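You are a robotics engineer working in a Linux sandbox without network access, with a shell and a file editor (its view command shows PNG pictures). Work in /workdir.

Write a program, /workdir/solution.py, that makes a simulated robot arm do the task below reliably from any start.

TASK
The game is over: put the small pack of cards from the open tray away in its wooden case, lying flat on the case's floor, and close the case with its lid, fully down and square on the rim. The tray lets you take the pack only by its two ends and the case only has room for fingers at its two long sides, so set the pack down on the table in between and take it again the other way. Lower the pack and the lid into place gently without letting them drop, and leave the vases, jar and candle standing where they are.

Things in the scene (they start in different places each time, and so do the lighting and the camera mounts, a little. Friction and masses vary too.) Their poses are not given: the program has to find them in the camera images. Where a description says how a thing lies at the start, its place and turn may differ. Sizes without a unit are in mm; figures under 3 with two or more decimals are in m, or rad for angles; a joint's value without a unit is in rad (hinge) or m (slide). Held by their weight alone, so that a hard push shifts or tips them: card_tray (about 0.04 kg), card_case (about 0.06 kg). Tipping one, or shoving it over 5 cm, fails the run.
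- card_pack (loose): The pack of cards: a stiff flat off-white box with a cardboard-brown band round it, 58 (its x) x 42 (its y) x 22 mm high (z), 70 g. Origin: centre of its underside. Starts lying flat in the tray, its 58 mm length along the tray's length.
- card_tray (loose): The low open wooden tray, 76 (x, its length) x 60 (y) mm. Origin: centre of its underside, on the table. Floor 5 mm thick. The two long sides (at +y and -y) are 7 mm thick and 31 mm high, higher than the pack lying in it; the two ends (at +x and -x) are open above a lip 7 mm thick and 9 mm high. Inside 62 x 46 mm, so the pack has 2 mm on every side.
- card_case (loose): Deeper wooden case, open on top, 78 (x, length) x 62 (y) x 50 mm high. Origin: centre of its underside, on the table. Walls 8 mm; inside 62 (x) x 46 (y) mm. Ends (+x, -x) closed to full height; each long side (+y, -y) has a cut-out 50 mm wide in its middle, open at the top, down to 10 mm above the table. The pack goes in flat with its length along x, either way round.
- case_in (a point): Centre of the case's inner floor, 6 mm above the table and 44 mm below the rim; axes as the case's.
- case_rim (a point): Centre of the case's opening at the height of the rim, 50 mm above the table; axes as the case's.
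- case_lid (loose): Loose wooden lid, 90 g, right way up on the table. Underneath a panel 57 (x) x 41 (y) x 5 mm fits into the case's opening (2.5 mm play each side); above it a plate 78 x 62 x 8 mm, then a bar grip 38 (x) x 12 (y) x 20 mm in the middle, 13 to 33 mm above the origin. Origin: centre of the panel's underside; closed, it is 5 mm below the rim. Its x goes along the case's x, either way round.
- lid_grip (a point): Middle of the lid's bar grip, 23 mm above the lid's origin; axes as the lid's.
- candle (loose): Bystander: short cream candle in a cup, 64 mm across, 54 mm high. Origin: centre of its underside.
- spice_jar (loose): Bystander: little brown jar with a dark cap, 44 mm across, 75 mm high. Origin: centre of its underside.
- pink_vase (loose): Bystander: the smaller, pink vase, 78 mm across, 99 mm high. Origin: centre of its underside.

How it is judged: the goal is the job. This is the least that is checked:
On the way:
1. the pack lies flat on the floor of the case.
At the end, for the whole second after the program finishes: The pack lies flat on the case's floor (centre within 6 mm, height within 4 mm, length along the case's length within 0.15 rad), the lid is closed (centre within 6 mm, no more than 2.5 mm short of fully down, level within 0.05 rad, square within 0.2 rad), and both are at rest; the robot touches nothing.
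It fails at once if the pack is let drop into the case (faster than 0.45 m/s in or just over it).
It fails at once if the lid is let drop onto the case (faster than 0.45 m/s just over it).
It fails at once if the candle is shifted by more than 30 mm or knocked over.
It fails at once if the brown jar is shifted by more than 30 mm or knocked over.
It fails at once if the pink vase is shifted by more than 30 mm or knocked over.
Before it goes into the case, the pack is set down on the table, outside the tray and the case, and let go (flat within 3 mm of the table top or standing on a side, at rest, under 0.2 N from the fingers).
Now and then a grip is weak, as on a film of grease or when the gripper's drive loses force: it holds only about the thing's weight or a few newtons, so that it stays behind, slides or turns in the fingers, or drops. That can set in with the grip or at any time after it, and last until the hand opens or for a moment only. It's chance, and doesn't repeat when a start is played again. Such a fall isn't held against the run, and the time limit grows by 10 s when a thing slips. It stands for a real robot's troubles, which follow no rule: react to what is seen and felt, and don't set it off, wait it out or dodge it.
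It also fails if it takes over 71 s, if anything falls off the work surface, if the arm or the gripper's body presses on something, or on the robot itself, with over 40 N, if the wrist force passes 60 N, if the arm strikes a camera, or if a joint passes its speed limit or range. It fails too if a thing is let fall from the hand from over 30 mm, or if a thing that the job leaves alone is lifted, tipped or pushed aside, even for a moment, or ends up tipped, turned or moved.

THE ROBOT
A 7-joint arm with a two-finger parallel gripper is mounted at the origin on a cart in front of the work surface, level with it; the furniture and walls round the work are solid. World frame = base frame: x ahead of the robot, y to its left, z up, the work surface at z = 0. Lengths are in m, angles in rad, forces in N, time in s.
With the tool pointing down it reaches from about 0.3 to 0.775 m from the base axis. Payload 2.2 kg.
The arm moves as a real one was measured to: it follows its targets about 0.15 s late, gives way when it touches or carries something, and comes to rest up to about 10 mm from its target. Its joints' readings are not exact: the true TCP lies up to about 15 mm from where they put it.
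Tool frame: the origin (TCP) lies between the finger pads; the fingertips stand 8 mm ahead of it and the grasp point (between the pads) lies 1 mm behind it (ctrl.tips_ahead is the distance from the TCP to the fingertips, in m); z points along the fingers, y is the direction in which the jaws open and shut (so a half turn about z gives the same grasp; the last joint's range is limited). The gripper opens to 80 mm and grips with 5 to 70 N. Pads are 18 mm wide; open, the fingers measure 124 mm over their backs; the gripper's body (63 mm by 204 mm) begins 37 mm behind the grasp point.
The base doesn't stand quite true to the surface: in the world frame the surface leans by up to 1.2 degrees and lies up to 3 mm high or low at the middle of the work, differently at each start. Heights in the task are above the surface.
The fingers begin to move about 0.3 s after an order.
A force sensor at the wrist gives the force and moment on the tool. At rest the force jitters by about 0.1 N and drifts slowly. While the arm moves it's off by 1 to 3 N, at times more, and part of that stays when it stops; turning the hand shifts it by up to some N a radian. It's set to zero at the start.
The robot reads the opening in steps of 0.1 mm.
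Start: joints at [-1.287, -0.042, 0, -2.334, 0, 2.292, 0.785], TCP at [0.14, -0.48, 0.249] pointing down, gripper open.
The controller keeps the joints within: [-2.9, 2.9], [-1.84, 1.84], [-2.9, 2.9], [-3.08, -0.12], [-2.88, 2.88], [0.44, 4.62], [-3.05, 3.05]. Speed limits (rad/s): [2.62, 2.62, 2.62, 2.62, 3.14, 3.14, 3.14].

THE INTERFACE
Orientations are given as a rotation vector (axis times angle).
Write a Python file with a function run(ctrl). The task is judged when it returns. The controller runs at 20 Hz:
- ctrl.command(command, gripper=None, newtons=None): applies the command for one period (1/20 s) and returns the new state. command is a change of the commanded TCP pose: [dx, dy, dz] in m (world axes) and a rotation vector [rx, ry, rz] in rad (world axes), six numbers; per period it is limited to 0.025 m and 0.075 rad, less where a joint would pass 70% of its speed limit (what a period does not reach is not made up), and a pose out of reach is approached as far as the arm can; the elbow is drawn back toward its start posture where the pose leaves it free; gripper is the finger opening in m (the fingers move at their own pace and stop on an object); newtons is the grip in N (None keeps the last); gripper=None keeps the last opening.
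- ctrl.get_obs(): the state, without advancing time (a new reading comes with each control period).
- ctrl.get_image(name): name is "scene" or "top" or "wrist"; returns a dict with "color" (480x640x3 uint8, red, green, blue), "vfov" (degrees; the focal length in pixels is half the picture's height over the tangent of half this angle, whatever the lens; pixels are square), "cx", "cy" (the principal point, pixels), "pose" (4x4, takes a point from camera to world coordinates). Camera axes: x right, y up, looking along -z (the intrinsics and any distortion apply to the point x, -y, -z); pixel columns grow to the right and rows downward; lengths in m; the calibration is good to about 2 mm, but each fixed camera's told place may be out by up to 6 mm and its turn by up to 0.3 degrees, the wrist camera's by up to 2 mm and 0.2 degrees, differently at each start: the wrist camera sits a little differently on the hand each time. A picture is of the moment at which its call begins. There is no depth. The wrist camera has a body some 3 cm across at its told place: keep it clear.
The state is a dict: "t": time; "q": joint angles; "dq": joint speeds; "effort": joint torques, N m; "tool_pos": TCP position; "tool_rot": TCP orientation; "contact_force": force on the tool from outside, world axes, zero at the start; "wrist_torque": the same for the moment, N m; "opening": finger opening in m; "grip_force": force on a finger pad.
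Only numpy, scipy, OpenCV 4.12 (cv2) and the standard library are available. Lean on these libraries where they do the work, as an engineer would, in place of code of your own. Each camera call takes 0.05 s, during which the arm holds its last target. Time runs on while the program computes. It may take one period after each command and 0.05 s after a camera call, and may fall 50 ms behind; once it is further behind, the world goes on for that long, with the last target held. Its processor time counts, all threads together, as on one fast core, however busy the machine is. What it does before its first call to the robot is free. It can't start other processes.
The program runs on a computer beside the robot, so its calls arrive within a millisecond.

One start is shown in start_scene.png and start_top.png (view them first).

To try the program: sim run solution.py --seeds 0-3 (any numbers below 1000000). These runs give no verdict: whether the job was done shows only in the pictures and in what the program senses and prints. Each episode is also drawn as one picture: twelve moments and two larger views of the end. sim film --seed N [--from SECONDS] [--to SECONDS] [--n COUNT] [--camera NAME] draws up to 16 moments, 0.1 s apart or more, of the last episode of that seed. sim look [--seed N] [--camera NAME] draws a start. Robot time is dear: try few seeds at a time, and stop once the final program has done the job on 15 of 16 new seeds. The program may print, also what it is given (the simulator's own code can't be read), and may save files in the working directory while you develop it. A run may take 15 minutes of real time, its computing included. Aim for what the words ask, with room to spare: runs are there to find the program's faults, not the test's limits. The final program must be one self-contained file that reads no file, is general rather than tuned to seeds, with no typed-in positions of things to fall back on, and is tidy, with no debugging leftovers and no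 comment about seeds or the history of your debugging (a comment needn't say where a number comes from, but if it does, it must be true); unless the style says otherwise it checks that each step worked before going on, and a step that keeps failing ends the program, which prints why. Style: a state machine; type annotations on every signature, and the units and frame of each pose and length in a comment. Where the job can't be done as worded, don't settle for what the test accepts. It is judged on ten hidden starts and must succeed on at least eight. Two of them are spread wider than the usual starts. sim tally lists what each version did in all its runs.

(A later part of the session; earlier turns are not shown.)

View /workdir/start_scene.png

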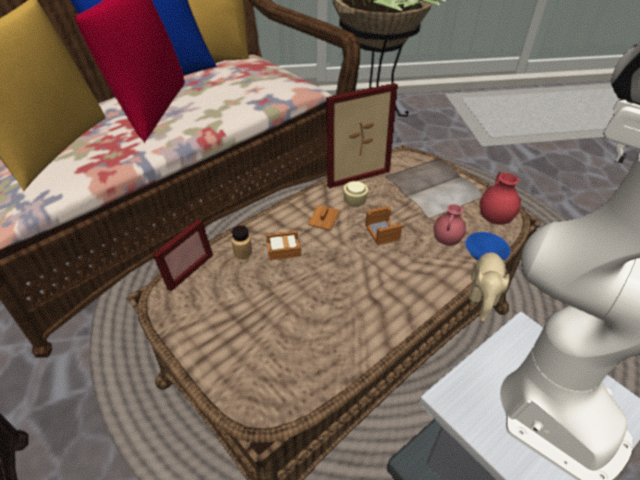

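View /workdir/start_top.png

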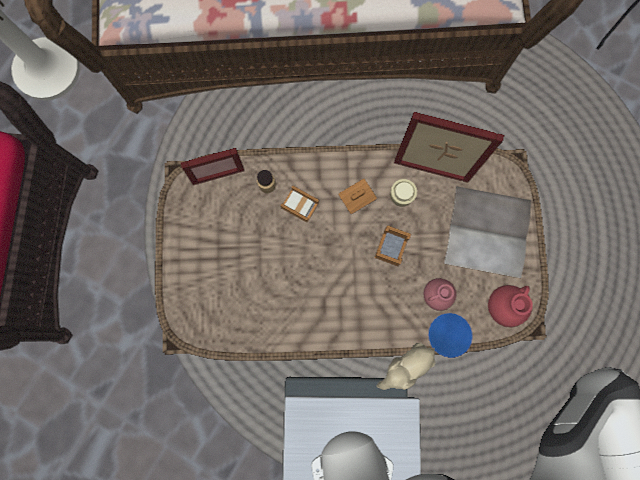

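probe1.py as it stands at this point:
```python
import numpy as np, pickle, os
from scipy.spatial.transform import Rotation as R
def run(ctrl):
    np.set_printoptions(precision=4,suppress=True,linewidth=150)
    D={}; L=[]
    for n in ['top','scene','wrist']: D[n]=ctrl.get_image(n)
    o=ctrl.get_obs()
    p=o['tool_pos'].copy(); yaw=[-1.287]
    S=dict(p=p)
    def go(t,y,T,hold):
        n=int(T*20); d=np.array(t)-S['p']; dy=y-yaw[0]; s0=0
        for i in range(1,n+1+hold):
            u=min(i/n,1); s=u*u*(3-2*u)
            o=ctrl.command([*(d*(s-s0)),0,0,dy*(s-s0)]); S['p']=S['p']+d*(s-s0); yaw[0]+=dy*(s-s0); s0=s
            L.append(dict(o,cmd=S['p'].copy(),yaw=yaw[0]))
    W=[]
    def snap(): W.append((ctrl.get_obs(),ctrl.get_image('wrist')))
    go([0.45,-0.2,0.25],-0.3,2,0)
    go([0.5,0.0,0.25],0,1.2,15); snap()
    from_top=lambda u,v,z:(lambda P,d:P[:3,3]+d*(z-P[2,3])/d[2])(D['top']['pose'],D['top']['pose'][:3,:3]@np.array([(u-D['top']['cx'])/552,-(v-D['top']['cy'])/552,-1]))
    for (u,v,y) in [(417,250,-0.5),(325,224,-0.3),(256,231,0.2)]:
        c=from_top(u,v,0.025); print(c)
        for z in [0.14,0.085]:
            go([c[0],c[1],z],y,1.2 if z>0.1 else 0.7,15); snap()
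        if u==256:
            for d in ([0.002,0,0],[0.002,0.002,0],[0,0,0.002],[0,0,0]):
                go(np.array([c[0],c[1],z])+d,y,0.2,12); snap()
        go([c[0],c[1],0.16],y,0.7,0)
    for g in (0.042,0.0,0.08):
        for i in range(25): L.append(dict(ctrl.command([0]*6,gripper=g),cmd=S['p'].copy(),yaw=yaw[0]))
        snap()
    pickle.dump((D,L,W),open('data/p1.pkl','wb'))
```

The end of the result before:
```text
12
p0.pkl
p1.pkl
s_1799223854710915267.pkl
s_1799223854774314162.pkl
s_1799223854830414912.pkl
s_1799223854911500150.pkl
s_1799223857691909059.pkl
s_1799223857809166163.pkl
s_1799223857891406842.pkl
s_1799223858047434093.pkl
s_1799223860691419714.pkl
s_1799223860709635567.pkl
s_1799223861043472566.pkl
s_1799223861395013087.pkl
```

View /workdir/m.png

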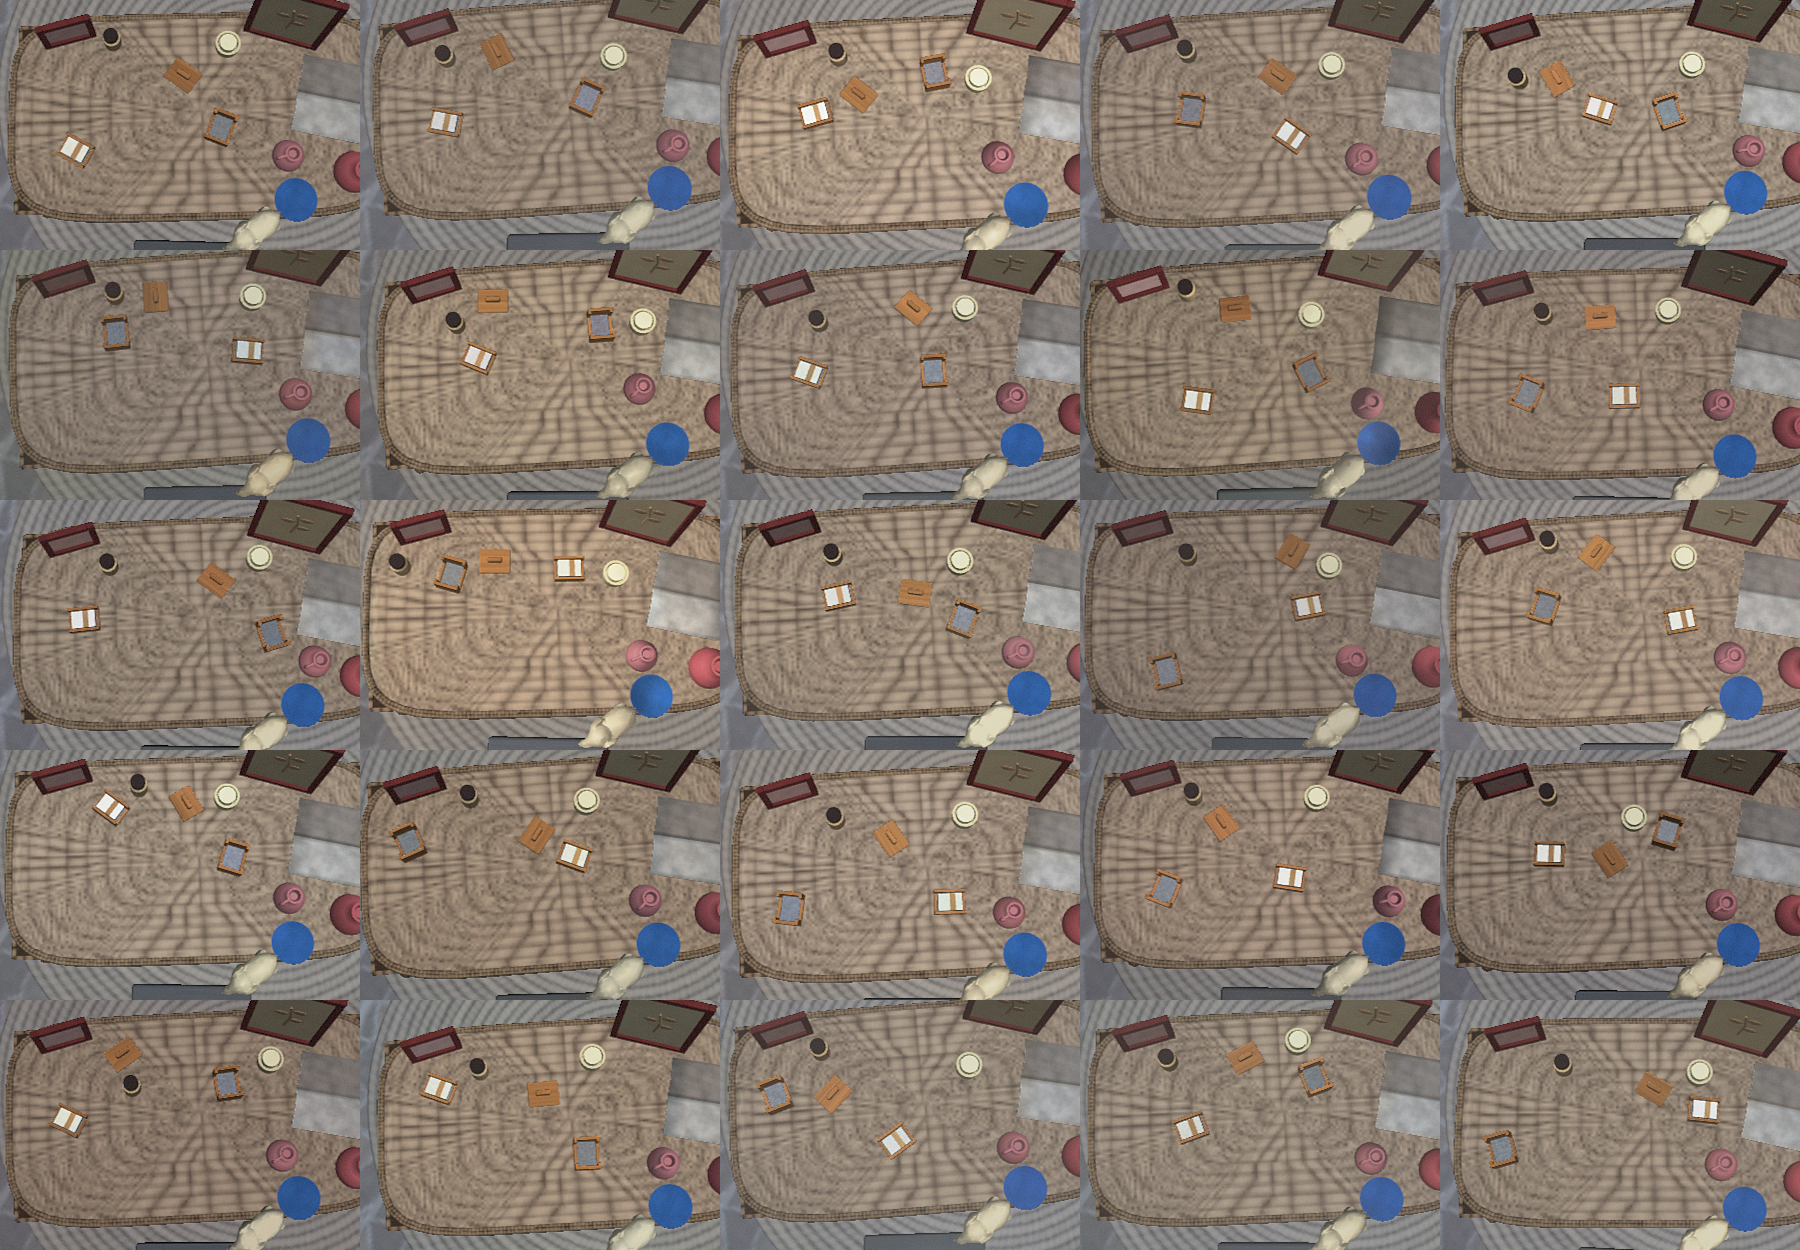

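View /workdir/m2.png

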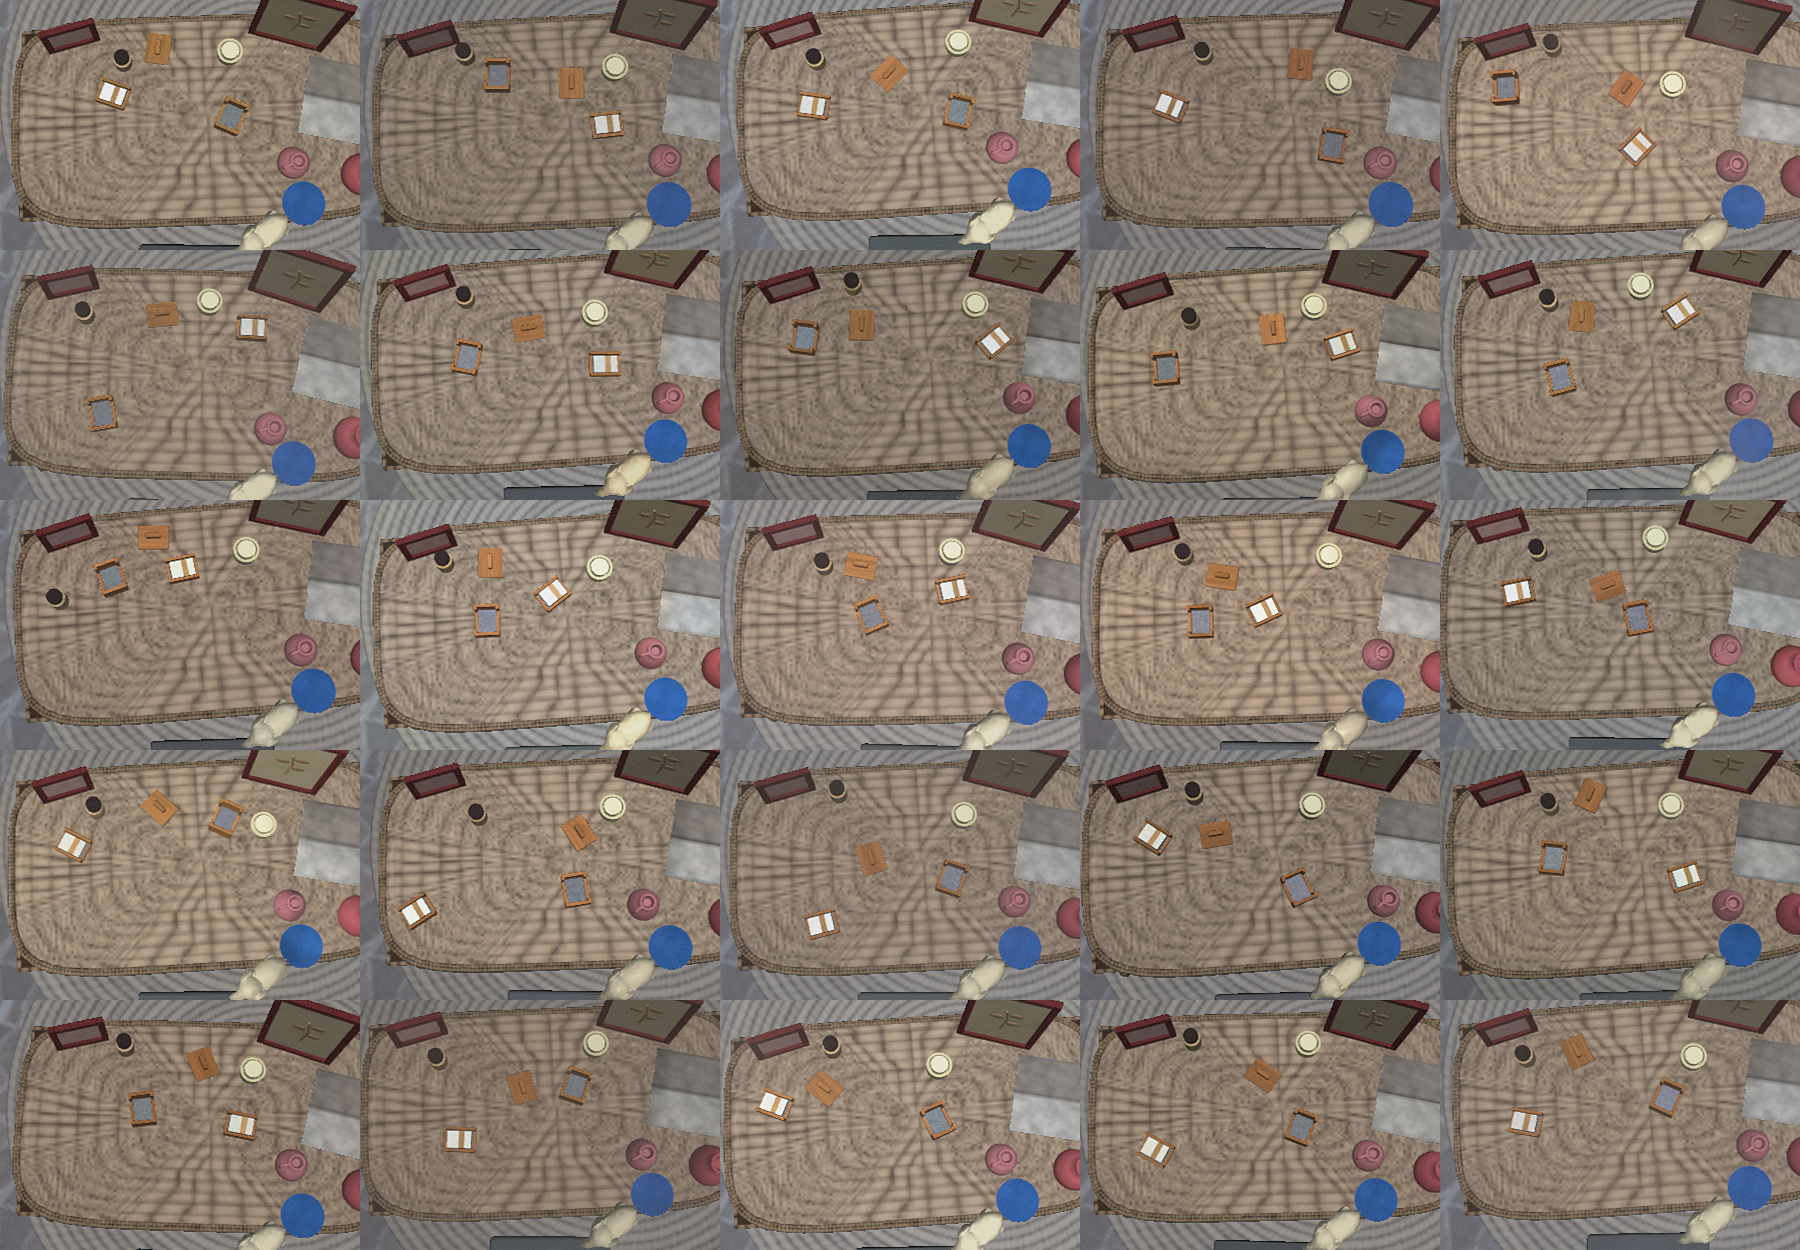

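```bash
cd /workdir; mkdir -p src; cat > src/a_head.py <<'E'
"""Move a pack of cards from its tray into its case, then close the case with its lid.

The top camera finds everything roughly. The wrist camera then measures each thing from close
by, by fitting the outline of its model to the picture. A held thing and its destination are
measured in the same picture, so the errors of the arm and of the camera mount cancel.

Conventions: lengths in m, angles in rad, forces in N, times in s. A pose is a 4x4 matrix that
takes points from a thing's own frame to the world (base) frame, unless a comment names another
frame. A yaw is the heading of a frame's x axis about the world's z axis.
"""
from __future__ import annotations

import itertools
from collections import deque
from collections.abc import Callable, Iterator, Sequence
from dataclasses import dataclass
from enum import Enum, IntEnum, auto
from typing import Any

import cv2
import numpy as np
from scipy.optimize import least_squares
from scipy.spatial.transform import Rotation

Array = np.ndarray
MM = 1e-3  # m
UP = np.array([0.0, 0.0, 1.0])  # world frame


# ---------------------------------------------------------------------------------- geometry

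def make_pose(position: Sequence[float], rotvec: Sequence[float] = (0.0, 0.0, 0.0)) -> Array:
    """Pose from a position (m) and a rotation vector (rad), both in the parent frame."""
    pose = np.eye(4)
    pose[:3, :3] = Rotation.from_rotvec(rotvec).as_matrix()
    pose[:3, 3] = position
    return pose


def hand_pose(position: Sequence[float], yaw: float) -> Array:
    """Pose of the tool pointing straight down, TCP at `position` (m, world), turned to `yaw`."""
    return make_pose(position, yaw * UP) @ np.diag([1.0, -1.0, -1.0, 1.0])


def transform(pose: Array, points: Array) -> Array:
    """Points (m, the pose's own frame) expressed in the pose's parent frame."""
    return points @ pose[:3, :3].T + pose[:3, 3]


def displaced(pose: Array, step: Array) -> Array:
    """`pose` shifted by step[:3] (m) and turned on the spot by step[3:] (rad), world axes."""
    result = make_pose(pose[:3, 3] + step[:3], step[3:])
    result[:3, :3] = result[:3, :3] @ pose[:3, :3]
    return result


def difference(goal: Array, start: Array) -> Array:
    """The step (m and rad, world axes) that displaces pose `start` onto pose `goal`."""
    turn = Rotation.from_matrix(goal[:3, :3] @ start[:3, :3].T).as_rotvec()
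    return np.concatenate([goal[:3, 3] - start[:3, 3], turn])


def raised(pose: Array, height: float) -> Array:
    """`pose` moved up by `height` (m, world z)."""
    return make_pose(height * UP) @ pose


def yaw_of(pose: Array) -> float:
    """Yaw (rad) of a pose."""
    return float(np.arctan2(pose[1, 0], pose[0, 0]))


def tilt_of(pose: Array) -> float:
    """Angle (rad) between a pose's z axis and its parent's, whichever way up."""
    return float(np.arccos(min(1.0, abs(pose[2, 2]))))


def wrap(angle: Any, period: float = 2 * np.pi) -> Any:
    """An angle or array of angles (rad) brought within half a period of zero."""
    return (angle + period / 2) % period - period / 2


def unit(vectors: Array) -> Array:
    """Vectors scaled to length one along the last axis."""
    return vectors / np.maximum(np.linalg.norm(vectors, axis=-1, keepdims=True), 1e-12)


E
cat > src/b_models.py <<'E'
# ------------------------------------------------------------------------------------ models

class Material(IntEnum):
    TABLE = 0
    WOOD = 1
    FELT = 2
    PAPER = 3
    BAND = 4
    ROBOT = 5


# Warmth, log(red / blue), of each material less the table's. Unlike brightness it hardly
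# changes with shading or with the table's pattern.
WARMTH = np.array([0.0, 0.48, -0.31, -0.21, 0.27, 0.0])


@dataclass(frozen=True)
class Block:
    """A box in its thing's frame; ranges and edge radius in mm. Radius 0 marks a facing."""
    x: tuple[float, float]
    y: tuple[float, float]
    z: tuple[float, float]
    material: Material = Material.WOOD
    radius: float = 2.0


class Shape:
    """A thing made of blocks, with sample points along their edges (m, the thing's frame)."""

    def __init__(self, name: str, blocks: Sequence[Block]) -> None:
        self.name = name
        self.low = np.array([[b.x[0], b.y[0], b.z[0]] for b in blocks]) * MM
        self.high = np.array([[b.x[1], b.y[1], b.z[1]] for b in blocks]) * MM
        self.materials = np.array([b.material for b in blocks])
        self.centre = (self.low.min(0) + self.high.max(0)) / 2
        self.corners = np.array([corner for low, high in zip(self.low, self.high)
                                 for corner in itertools.product(*zip(low, high))])
        samples = [sample for block, low, high in zip(blocks, self.low, self.high)
                   if block.material != Material.ROBOT
                   for sample in self._edge_samples(low, high, block.radius * MM)]
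        if samples:
            self.points, self.face_a, self.face_b, self.radii = map(np.array, zip(*samples))

    @staticmethod
    def _edge_samples(low: Array, high: Array, radius: float) -> Iterator[tuple]:
        """Point on the axis of a rounded edge (m), the normals of its two faces, its radius."""
        bounds = {-1: low + radius, 1: high - radius}
        for along, sign_a, sign_b in itertools.product(range(3), (-1, 1), (-1, 1)):
            a, b = (along + 1) % 3, (along + 2) % 3
            count = int((bounds[1][along] - bounds[-1][along]) / (2.5 * MM))
            for place in np.linspace(bounds[-1][along], bounds[1][along], count + 2)[1:-1]:
                point = np.empty(3)
                point[[along, a, b]] = place, bounds[sign_a][a], bounds[sign_b][b]
                yield point, sign_a * np.eye(3)[a], sign_b * np.eye(3)[b], radius


@dataclass
class Body:
    shape: Shape
    pose: Array  # world frame

    @property
    def centre(self) -> Array:
        """Middle of the thing (m, world)."""
        return transform(self.pose, self.shape.centre)

    @property
    def corners(self) -> Array:
        """Corners of all its blocks (m, world)."""
        return transform(self.pose, self.shape.corners)


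PACK = Shape("pack", [
    Block((-29, 29), (-21, 21), (0, 22), Material.PAPER, 1.0),
    Block((-1, 13), (-21.1, 21.1), (-0.1, 22.1), Material.BAND, 0.0)])
TRAY = Shape("tray", [
    Block((-38, 38), (-30, 30), (0, 5)),
    Block((-38, 38), (23, 30), (0, 31)), Block((-38, 38), (-30, -23), (0, 31)),
    Block((31, 38), (-30, 30), (0, 9)), Block((-38, -31), (-30, 30), (0, 9))])
CASE = Shape("case", [
    Block((-31, 31), (-23, 23), (5.5, 6), Material.FELT, 0.0),
    Block((31, 39), (-31, 31), (0, 50)), Block((-39, -31), (-31, 31), (0, 50)),
    Block((-39, 39), (23, 31), (0, 10)), Block((-39, 39), (-31, -23), (0, 10)),
    *(Block(x, y, (0, 50)) for x in ((25, 39), (-39, -25)) for y in ((23, 31), (-31, -23)))])
LID = Shape("lid", [
    Block((-28.5, 28.5), (-20.5, 20.5), (0, 6), radius=1.0),
    Block((-39, 39), (-31, 31), (5, 13)),
    Block((-19, 19), (-6, 6), (10, 33), radius=4.0)])

TRAY_FLOOR = 5 * MM  # above the tray's origin
CASE_FLOOR = 6 * MM  # above the case's origin
CASE_RIM = 50 * MM  # above the case's origin
LID_CLOSED = 45 * MM  # the closed lid's origin above the case's


def gripper_shape(opening: float) -> Shape:
    """What the gripper may hide from a camera (tool frame), the jaws `opening` (m) apart."""
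    gap = opening / MM / 2
    blocks = [Block((-22, 22), (-104, 104), (-75, -36), Material.ROBOT)]
    for side in (-1, 1):
        for inner, outer, z in ((gap - 2, gap + 19, (-14, 11)), (gap, gap + 32, (-40, -8))):
            y = (min(side * inner, side * outer), max(side * inner, side * outer))
            blocks.append(Block((-13, 13), y, z, Material.ROBOT))
    return Shape("gripper", blocks)


E
cat > src/c_vision.py <<'E'
# ------------------------------------------------------------------------------------ vision

class View:
    """A picture with its pinhole model and its colour channels relative to the table's."""

    def __init__(self, image: dict[str, Any], gripper: Body | None = None) -> None:
        self.colour = image["color"].astype(np.float32)
        self.pose = np.asarray(image["pose"])  # camera to world
        self.eye = self.pose[:3, 3]  # m, world
        self.size = np.array(self.colour.shape[1::-1])  # pixels, width and height
        self.focal = self.size[1] / 2 / np.tan(np.radians(image["vfov"]) / 2)  # pixels
        self.principal = np.array([image["cx"], image["cy"]])  # pixels
        self.occluders = [gripper] if gripper else []
        red, green, blue = cv2.split(cv2.log(cv2.GaussianBlur(self.colour, (3, 3), 0.6) + 3))
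        self.warmth, self.greenness, self.brightness = red - blue, green - (red + blue) / 2, green
        table = self._table_pixels()
        for channel in (self.warmth, self.greenness, self.brightness):
            channel -= np.median(channel[::4, ::4][table])

    def _table_pixels(self) -> Array:
        """Mask, over every fourth pixel, of the commonest warm colour in front of the robot."""
        rows, columns = np.mgrid[0:self.size[1]:4, 0:self.size[0]:4]
        ground = self.on_plane(np.stack([columns, rows], -1), 0.0)  # m, world
        warmth = self.warmth[::4, ::4]
        ahead = (ground[..., 0] > REACH[0]) & (np.linalg.norm(ground, axis=-1) < REACH[1])
        votes, edges = np.histogram(warmth[ahead], bins=25, range=(0.1, 0.6))
        mode = edges[np.convolve(votes, [1, 2, 1], "same").argmax()] + 0.01
        table = ahead & (np.abs(warmth - mode) < 0.06)
        return table if table.any() else np.ones_like(table)

    def project(self, points: Array) -> Array:
        """Pixels at which points (m, world) appear."""
        local = (points - self.eye) @ self.pose[:3, :3]
        return self.principal + self.focal * local[..., :2] * (1, -1) / -local[..., 2:]

    def rays(self, pixels: Array) -> Array:
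        """Unit directions (world) through pixels."""
        flat = (pixels - self.principal) * (1, -1) / self.focal
        return unit(np.concatenate([flat, -np.ones_like(flat[..., :1])], -1) @ self.pose[:3, :3].T)

    def on_plane(self, pixels: Array, height: float) -> Array:
        """Points (m, world) seen at pixels, taken to lie at z = `height` (m)."""
        rays = self.rays(pixels)
        return self.eye + rays * (height - self.eye[2]) / np.minimum(rays[..., 2:], -1e-3)

    def contains(self, pixels: Array, border: float = 0.0) -> Array:
        """Whether pixels lie at least `border` pixels inside the picture."""
        return ((pixels >= border) & (pixels <= self.size - 1 - border)).all(-1)

    def cast(self, pixels: Array, bodies: Sequence[Body]) -> tuple[Array, Array]:
        """Material expected at each of n pixels, and its distance (m) from the camera."""
        rays = self.rays(pixels)
        material, distance = np.zeros(len(rays), int), np.full(len(rays), np.inf)
        for body in [*bodies, *self.occluders]:
            eye = (self.eye - body.pose[:3, 3]) @ body.pose[:3, :3]  # m, the body's frame
            inverse = 1 / ((rays @ body.pose[:3, :3]).T + 1e-12)
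            low = (body.shape.low - eye)[..., None] * inverse
            high = (body.shape.high - eye)[..., None] * inverse
            entry, leave = np.minimum(low, high).max(1), np.maximum(low, high).min(1)
            entry[(entry > leave) | (entry < 0)] = np.inf
            nearest = entry.min(0)
            material = np.where(nearest < distance, body.shape.materials[entry.argmin(0)], material)
            distance = np.minimum(distance, nearest)
        return material, distance


def sample(channel: Array, pixels: Array) -> Array:
    """A picture interpolated at a two-dimensional array of pixels."""
    return cv2.remap(channel, pixels.astype(np.float32), None, cv2.INTER_LINEAR,
                     borderMode=cv2.BORDER_REPLICATE)


@dataclass
class Outline:
    """Points of a body's visible edges at which the material changes."""
    points: Array  # m, the body's frame
    pixels: Array
    normals: Array  # unit vectors in the picture
    behind: Array  # warmth expected against the normal
    ahead: Array  # warmth expected along the normal


def outline(view: View, body: Body, others: Sequence[Body]) -> Outline:
    """The edges of `body` that `view` should show, given the `others` in the scene."""
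    shape = body.shape
    sight = transform(np.linalg.inv(body.pose), view.eye) - shape.points  # m, the body's frame
    facing_a, facing_b = (shape.face_a * sight).sum(1) > 0, (shape.face_b * sight).sum(1) > 0
    keep = np.where(shape.radii > 0, facing_a != facing_b, facing_a | facing_b)
    face_a, face_b, radii = shape.face_a[keep], shape.face_b[keep], shape.radii[keep, None]
    along = np.cross(face_a, face_b)
    outward = unit(np.cross(along, sight[keep]))
    outward *= np.sign((outward * (face_a + face_b)).sum(1, keepdims=True))
    points = shape.points[keep] + radii * outward
    world = transform(body.pose, points)
    pixels = view.project(world)
    normals = unit(view.project(transform(body.pose, points + MM * along)) - pixels)[:, ::-1] * (1, -1)
    outward_pixels = view.project(transform(body.pose, points + MM * outward)) - pixels
    normals *= np.sign((normals * outward_pixels).sum(1, keepdims=True))
    distance = np.linalg.norm(world - view.eye, axis=1)
    # The blocks are cast with sharp edges, which stand out beyond the rounded ones.
    step = np.clip(1.5 * MM * view.focal / distance, 1.0, 3.5)[:, None]  # pixels
    beyond = step + 0.42 * radii * view.focal / distance[:, None]
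    probes = np.concatenate([pixels - step * normals, pixels, pixels + beyond * normals])
    materials, depths = (a.reshape(3, -1) for a in view.cast(probes, [body, *others]))
    seen = (view.contains(pixels, 5) & (depths[1] > distance - 2.5 * radii[:, 0] - MM)
            & (materials != Material.ROBOT).all(0)
            & (np.abs(WARMTH[materials[0]] - WARMTH[materials[2]]) > 0.15))
    return Outline(points[seen], pixels[seen], normals[seen],
                   WARMTH[materials[0, seen]], WARMTH[materials[2, seen]])


def find_edges(view: View, line: Outline, span: int) -> tuple[Array, Array]:
    """Offset (pixels, up to `span` along each normal) of the real edge, and whether found."""
    side = 3  # pixels looked at on either side of an edge
    steps = np.arange(-span - side, span + side + 1)
    track = line.pixels[:, None] + steps[:, None] * line.normals[:, None]
    across = 1.5 * line.normals[:, None, ::-1] * (1, -1)
    warmth = sum(sample(view.warmth, track + k * across) for k in (-1, 0, 1)) / 3
    windows = np.lib.stride_tricks.sliding_window_view(warmth, 2 * side + 1, axis=1)
    behind, ahead = windows[..., :side].mean(-1), windows[..., -side:].mean(-1)
    contrast = (ahead - behind) / (line.ahead - line.behind)[:, None]
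    mismatch = np.abs(ahead + behind - (line.ahead + line.behind)[:, None]) / 2
    score = contrast - 4 * np.maximum(mismatch - 0.06, 0) - 0.2 * (steps[side:-side] / span) ** 2
    best = score.argmax(1)
    found = score.max(1) > 0.35
    # The edge lies where the colour is an even mix of the colours on its two sides.
    mix_steps = (best - span)[:, None] + np.arange(-2.5, 3.0, 0.5)
    track = line.pixels[:, None] + mix_steps[..., None] * line.normals[:, None]
    colour = sum(sample(view.colour, track + k * across) for k in (-1, 0, 1)) / 3
    first, last = colour[:, 0], colour[:, -1]
    # Only the part of the colour that shading of the near side cannot explain is used.
    axis = last - (last * unit(first)).sum(1, keepdims=True) * unit(first)
    share = (colour * axis[:, None]).sum(2) / np.maximum((axis * axis).sum(1, keepdims=True), 1e-6)
    return mix_steps[:, -1] - np.trapezoid(np.clip(share, -0.2, 1.2), dx=0.5, axis=1), found


@dataclass
class Fit:
    body: Body
    support: float  # share of the expected outline that the picture confirms
    count: int  # confirmed outline points

    @property
    def good(self) -> bool:
        return self.support > 0.6 and self.count >= 15


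def fit_outline(view: View, guess: Body, others: Sequence[Body], spread: Array,
                spans: Sequence[int] = (10, 5, 3)) -> Fit:
    """Fit a body's outline to a picture, searching `spans` pixels in successive rounds.

    `spread` is the guess's standard deviation: three shifts (m) and three turns (rad), world axes.
    """
    step, body, support, count = np.zeros(6), guess, 0.0, 0
    for span in spans:
        line = outline(view, body, others)
        if len(line.points) < 8:
            return Fit(guess, 0.0, 0)
        offsets, found = find_edges(view, line, span)
        points, normals = line.points[found], line.normals[found]
        edges = line.pixels[found] + offsets[found, None] * normals
        scale = span / 5  # pixels; greater misses count as outliers

        def misses(trial: Array) -> Array:
            pixels = view.project(transform(displaced(guess.pose, trial * spread), points))
            return ((pixels - edges) * normals).sum(1)

        def residuals(trial: Array) -> Array:
            miss = misses(trial) / scale
            return np.concatenate([np.sign(miss) * np.sqrt(np.log1p(miss ** 2)), trial])

        step = least_squares(residuals, step, method="lm", xtol=1e-3, ftol=1e-3, max_nfev=60).x
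        body = Body(guess.shape, displaced(guess.pose, step * spread))
        count = int((np.abs(misses(step)) < 1.3).sum())
        support = count / len(found)
    return Fit(body, support, count)


def best_shift(view: View, group: Sequence[Body], others: Sequence[Body],
               radius: float) -> Array:
    """Level shift (m, world, within `radius` m) that best lays a group of bodies on a picture."""
    cell, half = 2 * MM, 30  # grid pitch (m) and the template's half size (cells)
    margin = int(radius / cell)
    ticks = np.arange(-half - margin, half + margin + 1) * cell
    grid = np.stack([*np.meshgrid(ticks, ticks), np.zeros((len(ticks),) * 2)], -1)
    pixels = view.project(group[0].centre + grid)
    hidden = view.cast(pixels[::2, ::2].reshape(-1, 2), others)[0] != Material.TABLE
    hidden = hidden.reshape(half + margin + 1, -1).repeat(2, 0).repeat(2, 1)[:-1, :-1]
    seen = sample(view.warmth, pixels) * (view.contains(pixels) & ~hidden)
    seen *= sample(view.greenness, pixels) > -0.12
    inner = pixels[margin:-margin, margin:-margin]
    template = WARMTH[view.cast(inner.reshape(-1, 2), group)[0]].reshape(inner.shape[:2])
    match = cv2.matchTemplate(seen.astype(np.float32), template.astype(np.float32), cv2.TM_CCORR)
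    return np.append((np.array(cv2.minMaxLoc(match)[3]) - margin) * cell, 0.0)


E
cat > t1.py <<'E'
import pickle,time,cv2,numpy as np
exec(open('src/a_head.py').read()+"REACH=(0.3,0.775)\n"+open('src/b_models.py').read()+open('src/c_vision.py').read())
np.set_printoptions(precision=2,suppress=True,linewidth=150)
D,L,W=pickle.load(open('data/p1.pkl','rb'))
def draw(v,bs,others=[],z=3):
    out=cv2.resize(v.colour.astype(np.uint8)[...,::-1],None,fx=z,fy=z,interpolation=cv2.INTER_CUBIC)
    for b in bs:
        l=outline(v,b,[o for o in bs if o is not b]+others); off,f=find_edges(v,l,3)
        for p,n,o,ff in zip(l.pixels,l.normals,off,f):
            P=lambda q:tuple(np.round((q+.5)*z-.5).astype(int))
            cv2.circle(out,P(p),1,(0,255,0) if ff else (0,0,255),-1)
            if ff: cv2.line(out,P(p),P(p+n*o*8),(255,255,0),1)
        print('   rms',off[f].std().round(2),'mean',off[f].mean().round(2))
    c=((v.project(bs[0].centre))*z).astype(int); return out[max(0,c[1]-380):max(0,c[1]-380)+760,c[0]-320:c[0]+320]
sp=np.array([.01,.01,.008,.02,.02,.1]); outs=[]
for i,(sh,xy,yaw) in {1:(TRAY,(.5093,-.134),1.07),2:(TRAY,(.5093,-.134),1.07),3:(LID,(.574,.09),-.33),4:(LID,(.574,.09),-.33),5:(CASE,(.556,.26),.2),6:(CASE,(.556,.26),.2),8:(CASE,(.556,.26),.2),11:(CASE,(.556,.26),.2)}.items():
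    o,im=W[i]; t0=time.process_time()
    v=View(im,Body(gripper_shape(o['opening']),make_pose(o['tool_pos'],o['tool_rot']))); t1=time.process_time()
    g=[Body(sh,make_pose([*xy,0],yaw*UP))]
    if sh is TRAY: g.append(Body(PACK,make_pose([*xy,.005],(yaw+np.pi)*UP)))
    s=best_shift(v,g,[],.03); t2=time.process_time()
    g=[Body(b.shape,make_pose(s)@b.pose) for b in g]
    for k in range(len(g)):
        f=fit_outline(v,g[k],g[:k]+g[k+1:],sp,(12,6,3,3)); g[k]=f.body
        print(i,f.body.shape.name,s*1e3,f.body.pose[:3,3]*1e3,np.degrees(f.body.pose[:2,2]),np.degrees(yaw_of(f.body.pose)).round(2),round(f.support,2),f.count,np.array([t1-t0,t2-t1,time.process_time()-t2])*1e3)
    d=draw(v,g)
    if i in(2,4,6): outs.append(d)
cv2.imwrite('m.png',np.hstack(outs))
E
OMP_NUM_THREADS=1 python3 t1.py
```

View /workdir/m.png

```text
1 tray [ 0. -6.  0.] [ 511.38 -140.98    5.65] [-0.79  0.09] 62.94 0.97 198 [10.46  6.42 16.43]
1 pack [ 0. -6.  0.] [ 511.73 -140.86   14.09] [1.92 0.28] -116.32 0.94 92 [10.46  6.42 27.69]
   rms 0.36 mean 0.04
   rms 0.63 mean -0.03
2 tray [ 0. -4.  0.] [ 511.26 -139.86    5.64] [-0.64  0.07] 63.06 0.95 190 [ 6.43  6.25 15.49]
2 pack [ 0. -4.  0.] [ 511.11 -138.76   11.3 ] [ 0.53 -0.36] -116.48 0.91 91 [ 6.43  6.25 26.06]
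   rms 0.39 mean -0.05
   rms 0.83 mean 0.09
3 lid [ 4. -2.  0.] [579.33  87.24   7.28] [-1.22 -0.02] -19.85 1.0 106 [ 5.08  5.16 10.49]
   rms 0.14 mean -0.0
4 lid [2. 0. 0.] [578.59  88.24   7.52] [-1.09 -0.22] -19.81 1.0 106 [ 5.71  5.11 11.23]
   rms 0.13 mean -0.0
5 case [-2. -4.  0.] [558.48 256.57  11.1 ] [-0.95 -0.42] 12.4 0.98 323 [ 4.36  6.99 22.15]
   rms 0.58 mean -0.07
6 case [-4. -4.  0.] [557.65 257.3   11.06] [-0.9  -0.42] 12.52 0.93 302 [ 5.66  6.99 22.68]
   rms 0.77 mean -0.14
8 case [-4. -4.  0.] [557.66 257.34  11.12] [-0.88 -0.42] 12.5 0.93 300 [ 4.11  6.91 21.84]
   rms 0.74 mean -0.14
11 case [-2. -4.  0.] [558.62 256.33  11.32] [-0.84 -0.44] 12.39 1.0 328 [ 4.4   6.75 22.  ]
   rms 0.47 mean -0.08
```

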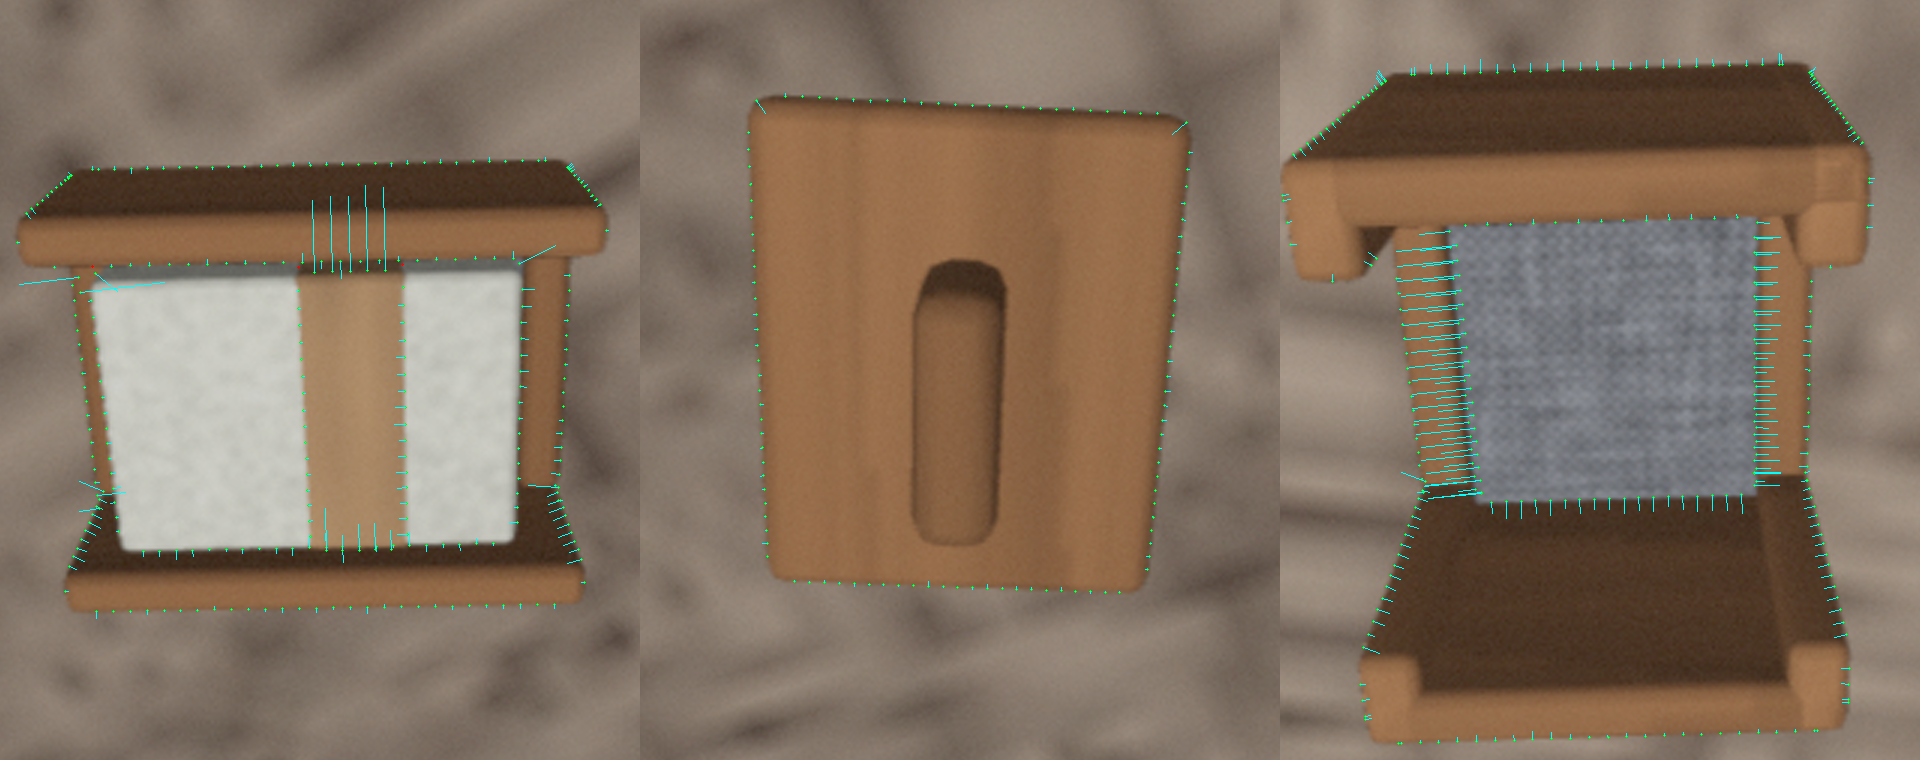

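```bash
cd /workdir; python3 - <<'E'
s=open('src/c_vision.py').read()
a=s.index("    # The edge lies where"); b=s.index("@dataclass\nclass Fit")
s=s[:a]+'''    # Rounded edges are shaded, so the fine position comes from how much of the other side's
    # colour each pixel holds. The shaded side is the wooden one, or else the body's own.
    direction = np.where(line.ahead == WARMTH[Material.WOOD], -1, 1)
    mix_steps = (best - span)[:, None] + direction[:, None] * np.arange(-2.5, 3.0, 0.5)
    track = line.pixels[:, None] + mix_steps[..., None] * line.normals[:, None]
    colour = sum(sample(view.colour, track + k * across) for k in (-1, 0, 1)) / 3
    shaded, plain = unit(colour[:, 0]), colour[:, -1]
    axis = plain - (plain * shaded).sum(1, keepdims=True) * shaded
    share = (colour * axis[:, None]).sum(2) / np.maximum((axis * axis).sum(1, keepdims=True), 1e-6)
    width = np.trapezoid(np.clip(share, -0.2, 1.2), dx=0.5, axis=1)  # pixels of the plain side
    return mix_steps[:, -1] - direction * width, found


'''+s[b:]
open('src/c_vision.py','w').write(s)
E
cp src/b_models.py /tmp/bm.py
for r in 1.0 1.5 2.0 2.5; do for fz in 6 6.6; do sed "s/radius: float = 2.0/radius: float = $r/; s/(5.5, 6)/(5.5, $fz)/" /tmp/bm.py > src/b_models.py; echo r $r $fz; python3 t1.py | grep -A2 -E "^(2 pack|4|6)" | grep -E "rms|^[46]" | cut -c1-70| tr '\n' ' '; echo; done; done; cp /tmp/bm.py src/b_models.py; python3 t1.py >/dev/null
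```

View /workdir/m.png

```text
r 1.0 6
   rms 0.32 mean -0.08    rms 0.77 mean 0.13 4 lid [2. 0. 0.] [578.37  88.35   6.54] [-1.29 -0.19] -19.83 0.99 111     rms 0.25 mean -0.03 6 case [-4. -4.  0.] [557.06 257.25   9.88] [-0.53 -0.31] 12.62 0.99 3    rms 0.56 mean 0.06 
r 1.0 6.6
   rms 0.32 mean -0.08    rms 0.77 mean 0.13 4 lid [2. 0. 0.] [578.37  88.35   6.54] [-1.29 -0.19] -19.83 0.99 111     rms 0.25 mean -0.03 6 case [-4. -4.  0.] [557.14 257.27   9.89] [-0.7  -0.39] 12.59 0.99 3    rms 0.5 mean -0.03 
r 1.5 6
   rms 0.27 mean -0.06    rms 0.75 mean 0.12 4 lid [2. 0. 0.] [578.47  88.3    7.03] [-1.18 -0.2 ] -19.82 1.0 110 [    rms 0.2 mean -0.02 6 case [-4. -4.  0.] [557.34 257.3   10.45] [-0.72 -0.41] 12.56 1.0 28    rms 0.43 mean 0.05 
r 1.5 6.6
   rms 0.27 mean -0.06    rms 0.75 mean 0.12 4 lid [2. 0. 0.] [578.47  88.3    7.03] [-1.18 -0.2 ] -19.82 1.0 110 [    rms 0.2 mean -0.02 6 case [-4. -4.  0.] [557.41 257.32  10.44] [-0.85 -0.45] 12.54 0.99 2    rms 0.36 mean -0.02 
r 2.0 6
   rms 0.39 mean -0.05    rms 0.74 mean 0.1 4 lid [2. 0. 0.] [578.59  88.24   7.52] [-1.09 -0.22] -19.81 1.0 106 [    rms 0.13 mean -0.0 6 case [-4. -4.  0.] [557.64 257.33  11.06] [-0.89 -0.46] 12.51 0.94 3    rms 0.68 mean -0.2 
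r 2.0 6.6
   rms 0.39 mean -0.05    rms 0.74 mean 0.1 4 lid [2. 0. 0.] [578.59  88.24   7.52] [-1.09 -0.22] -19.81 1.0 106 [    rms 0.13 mean -0.0 6 case [-4. -4.  0.] [557.7  257.34  11.02] [-1.   -0.48] 12.52 0.95 3    rms 0.61 mean -0.23 
r 2.5 6
   rms 0.93 mean -0.08    rms 0.74 mean 0.11 4 lid [2. 0. 0.] [578.7   88.2    7.98] [-0.96 -0.24] -19.8 1.0 104 [     rms 0.1 mean 0.0 6 case [-4. -4.  0.] [557.92 257.38  11.64] [-1.05 -0.53] 12.46 0.93 3    rms 0.59 mean -0.15 
r 2.5 6.6
   rms 0.93 mean -0.08    rms 0.74 mean 0.11 4 lid [2. 0. 0.] [578.7   88.2    7.98] [-0.96 -0.24] -19.8 1.0 104 [     rms 0.1 mean 0.0 6 case [-4. -4.  0.] [557.98 257.38  11.58] [-1.15 -0.53] 12.46 0.92 3    rms 0.58 mean -0.2
```

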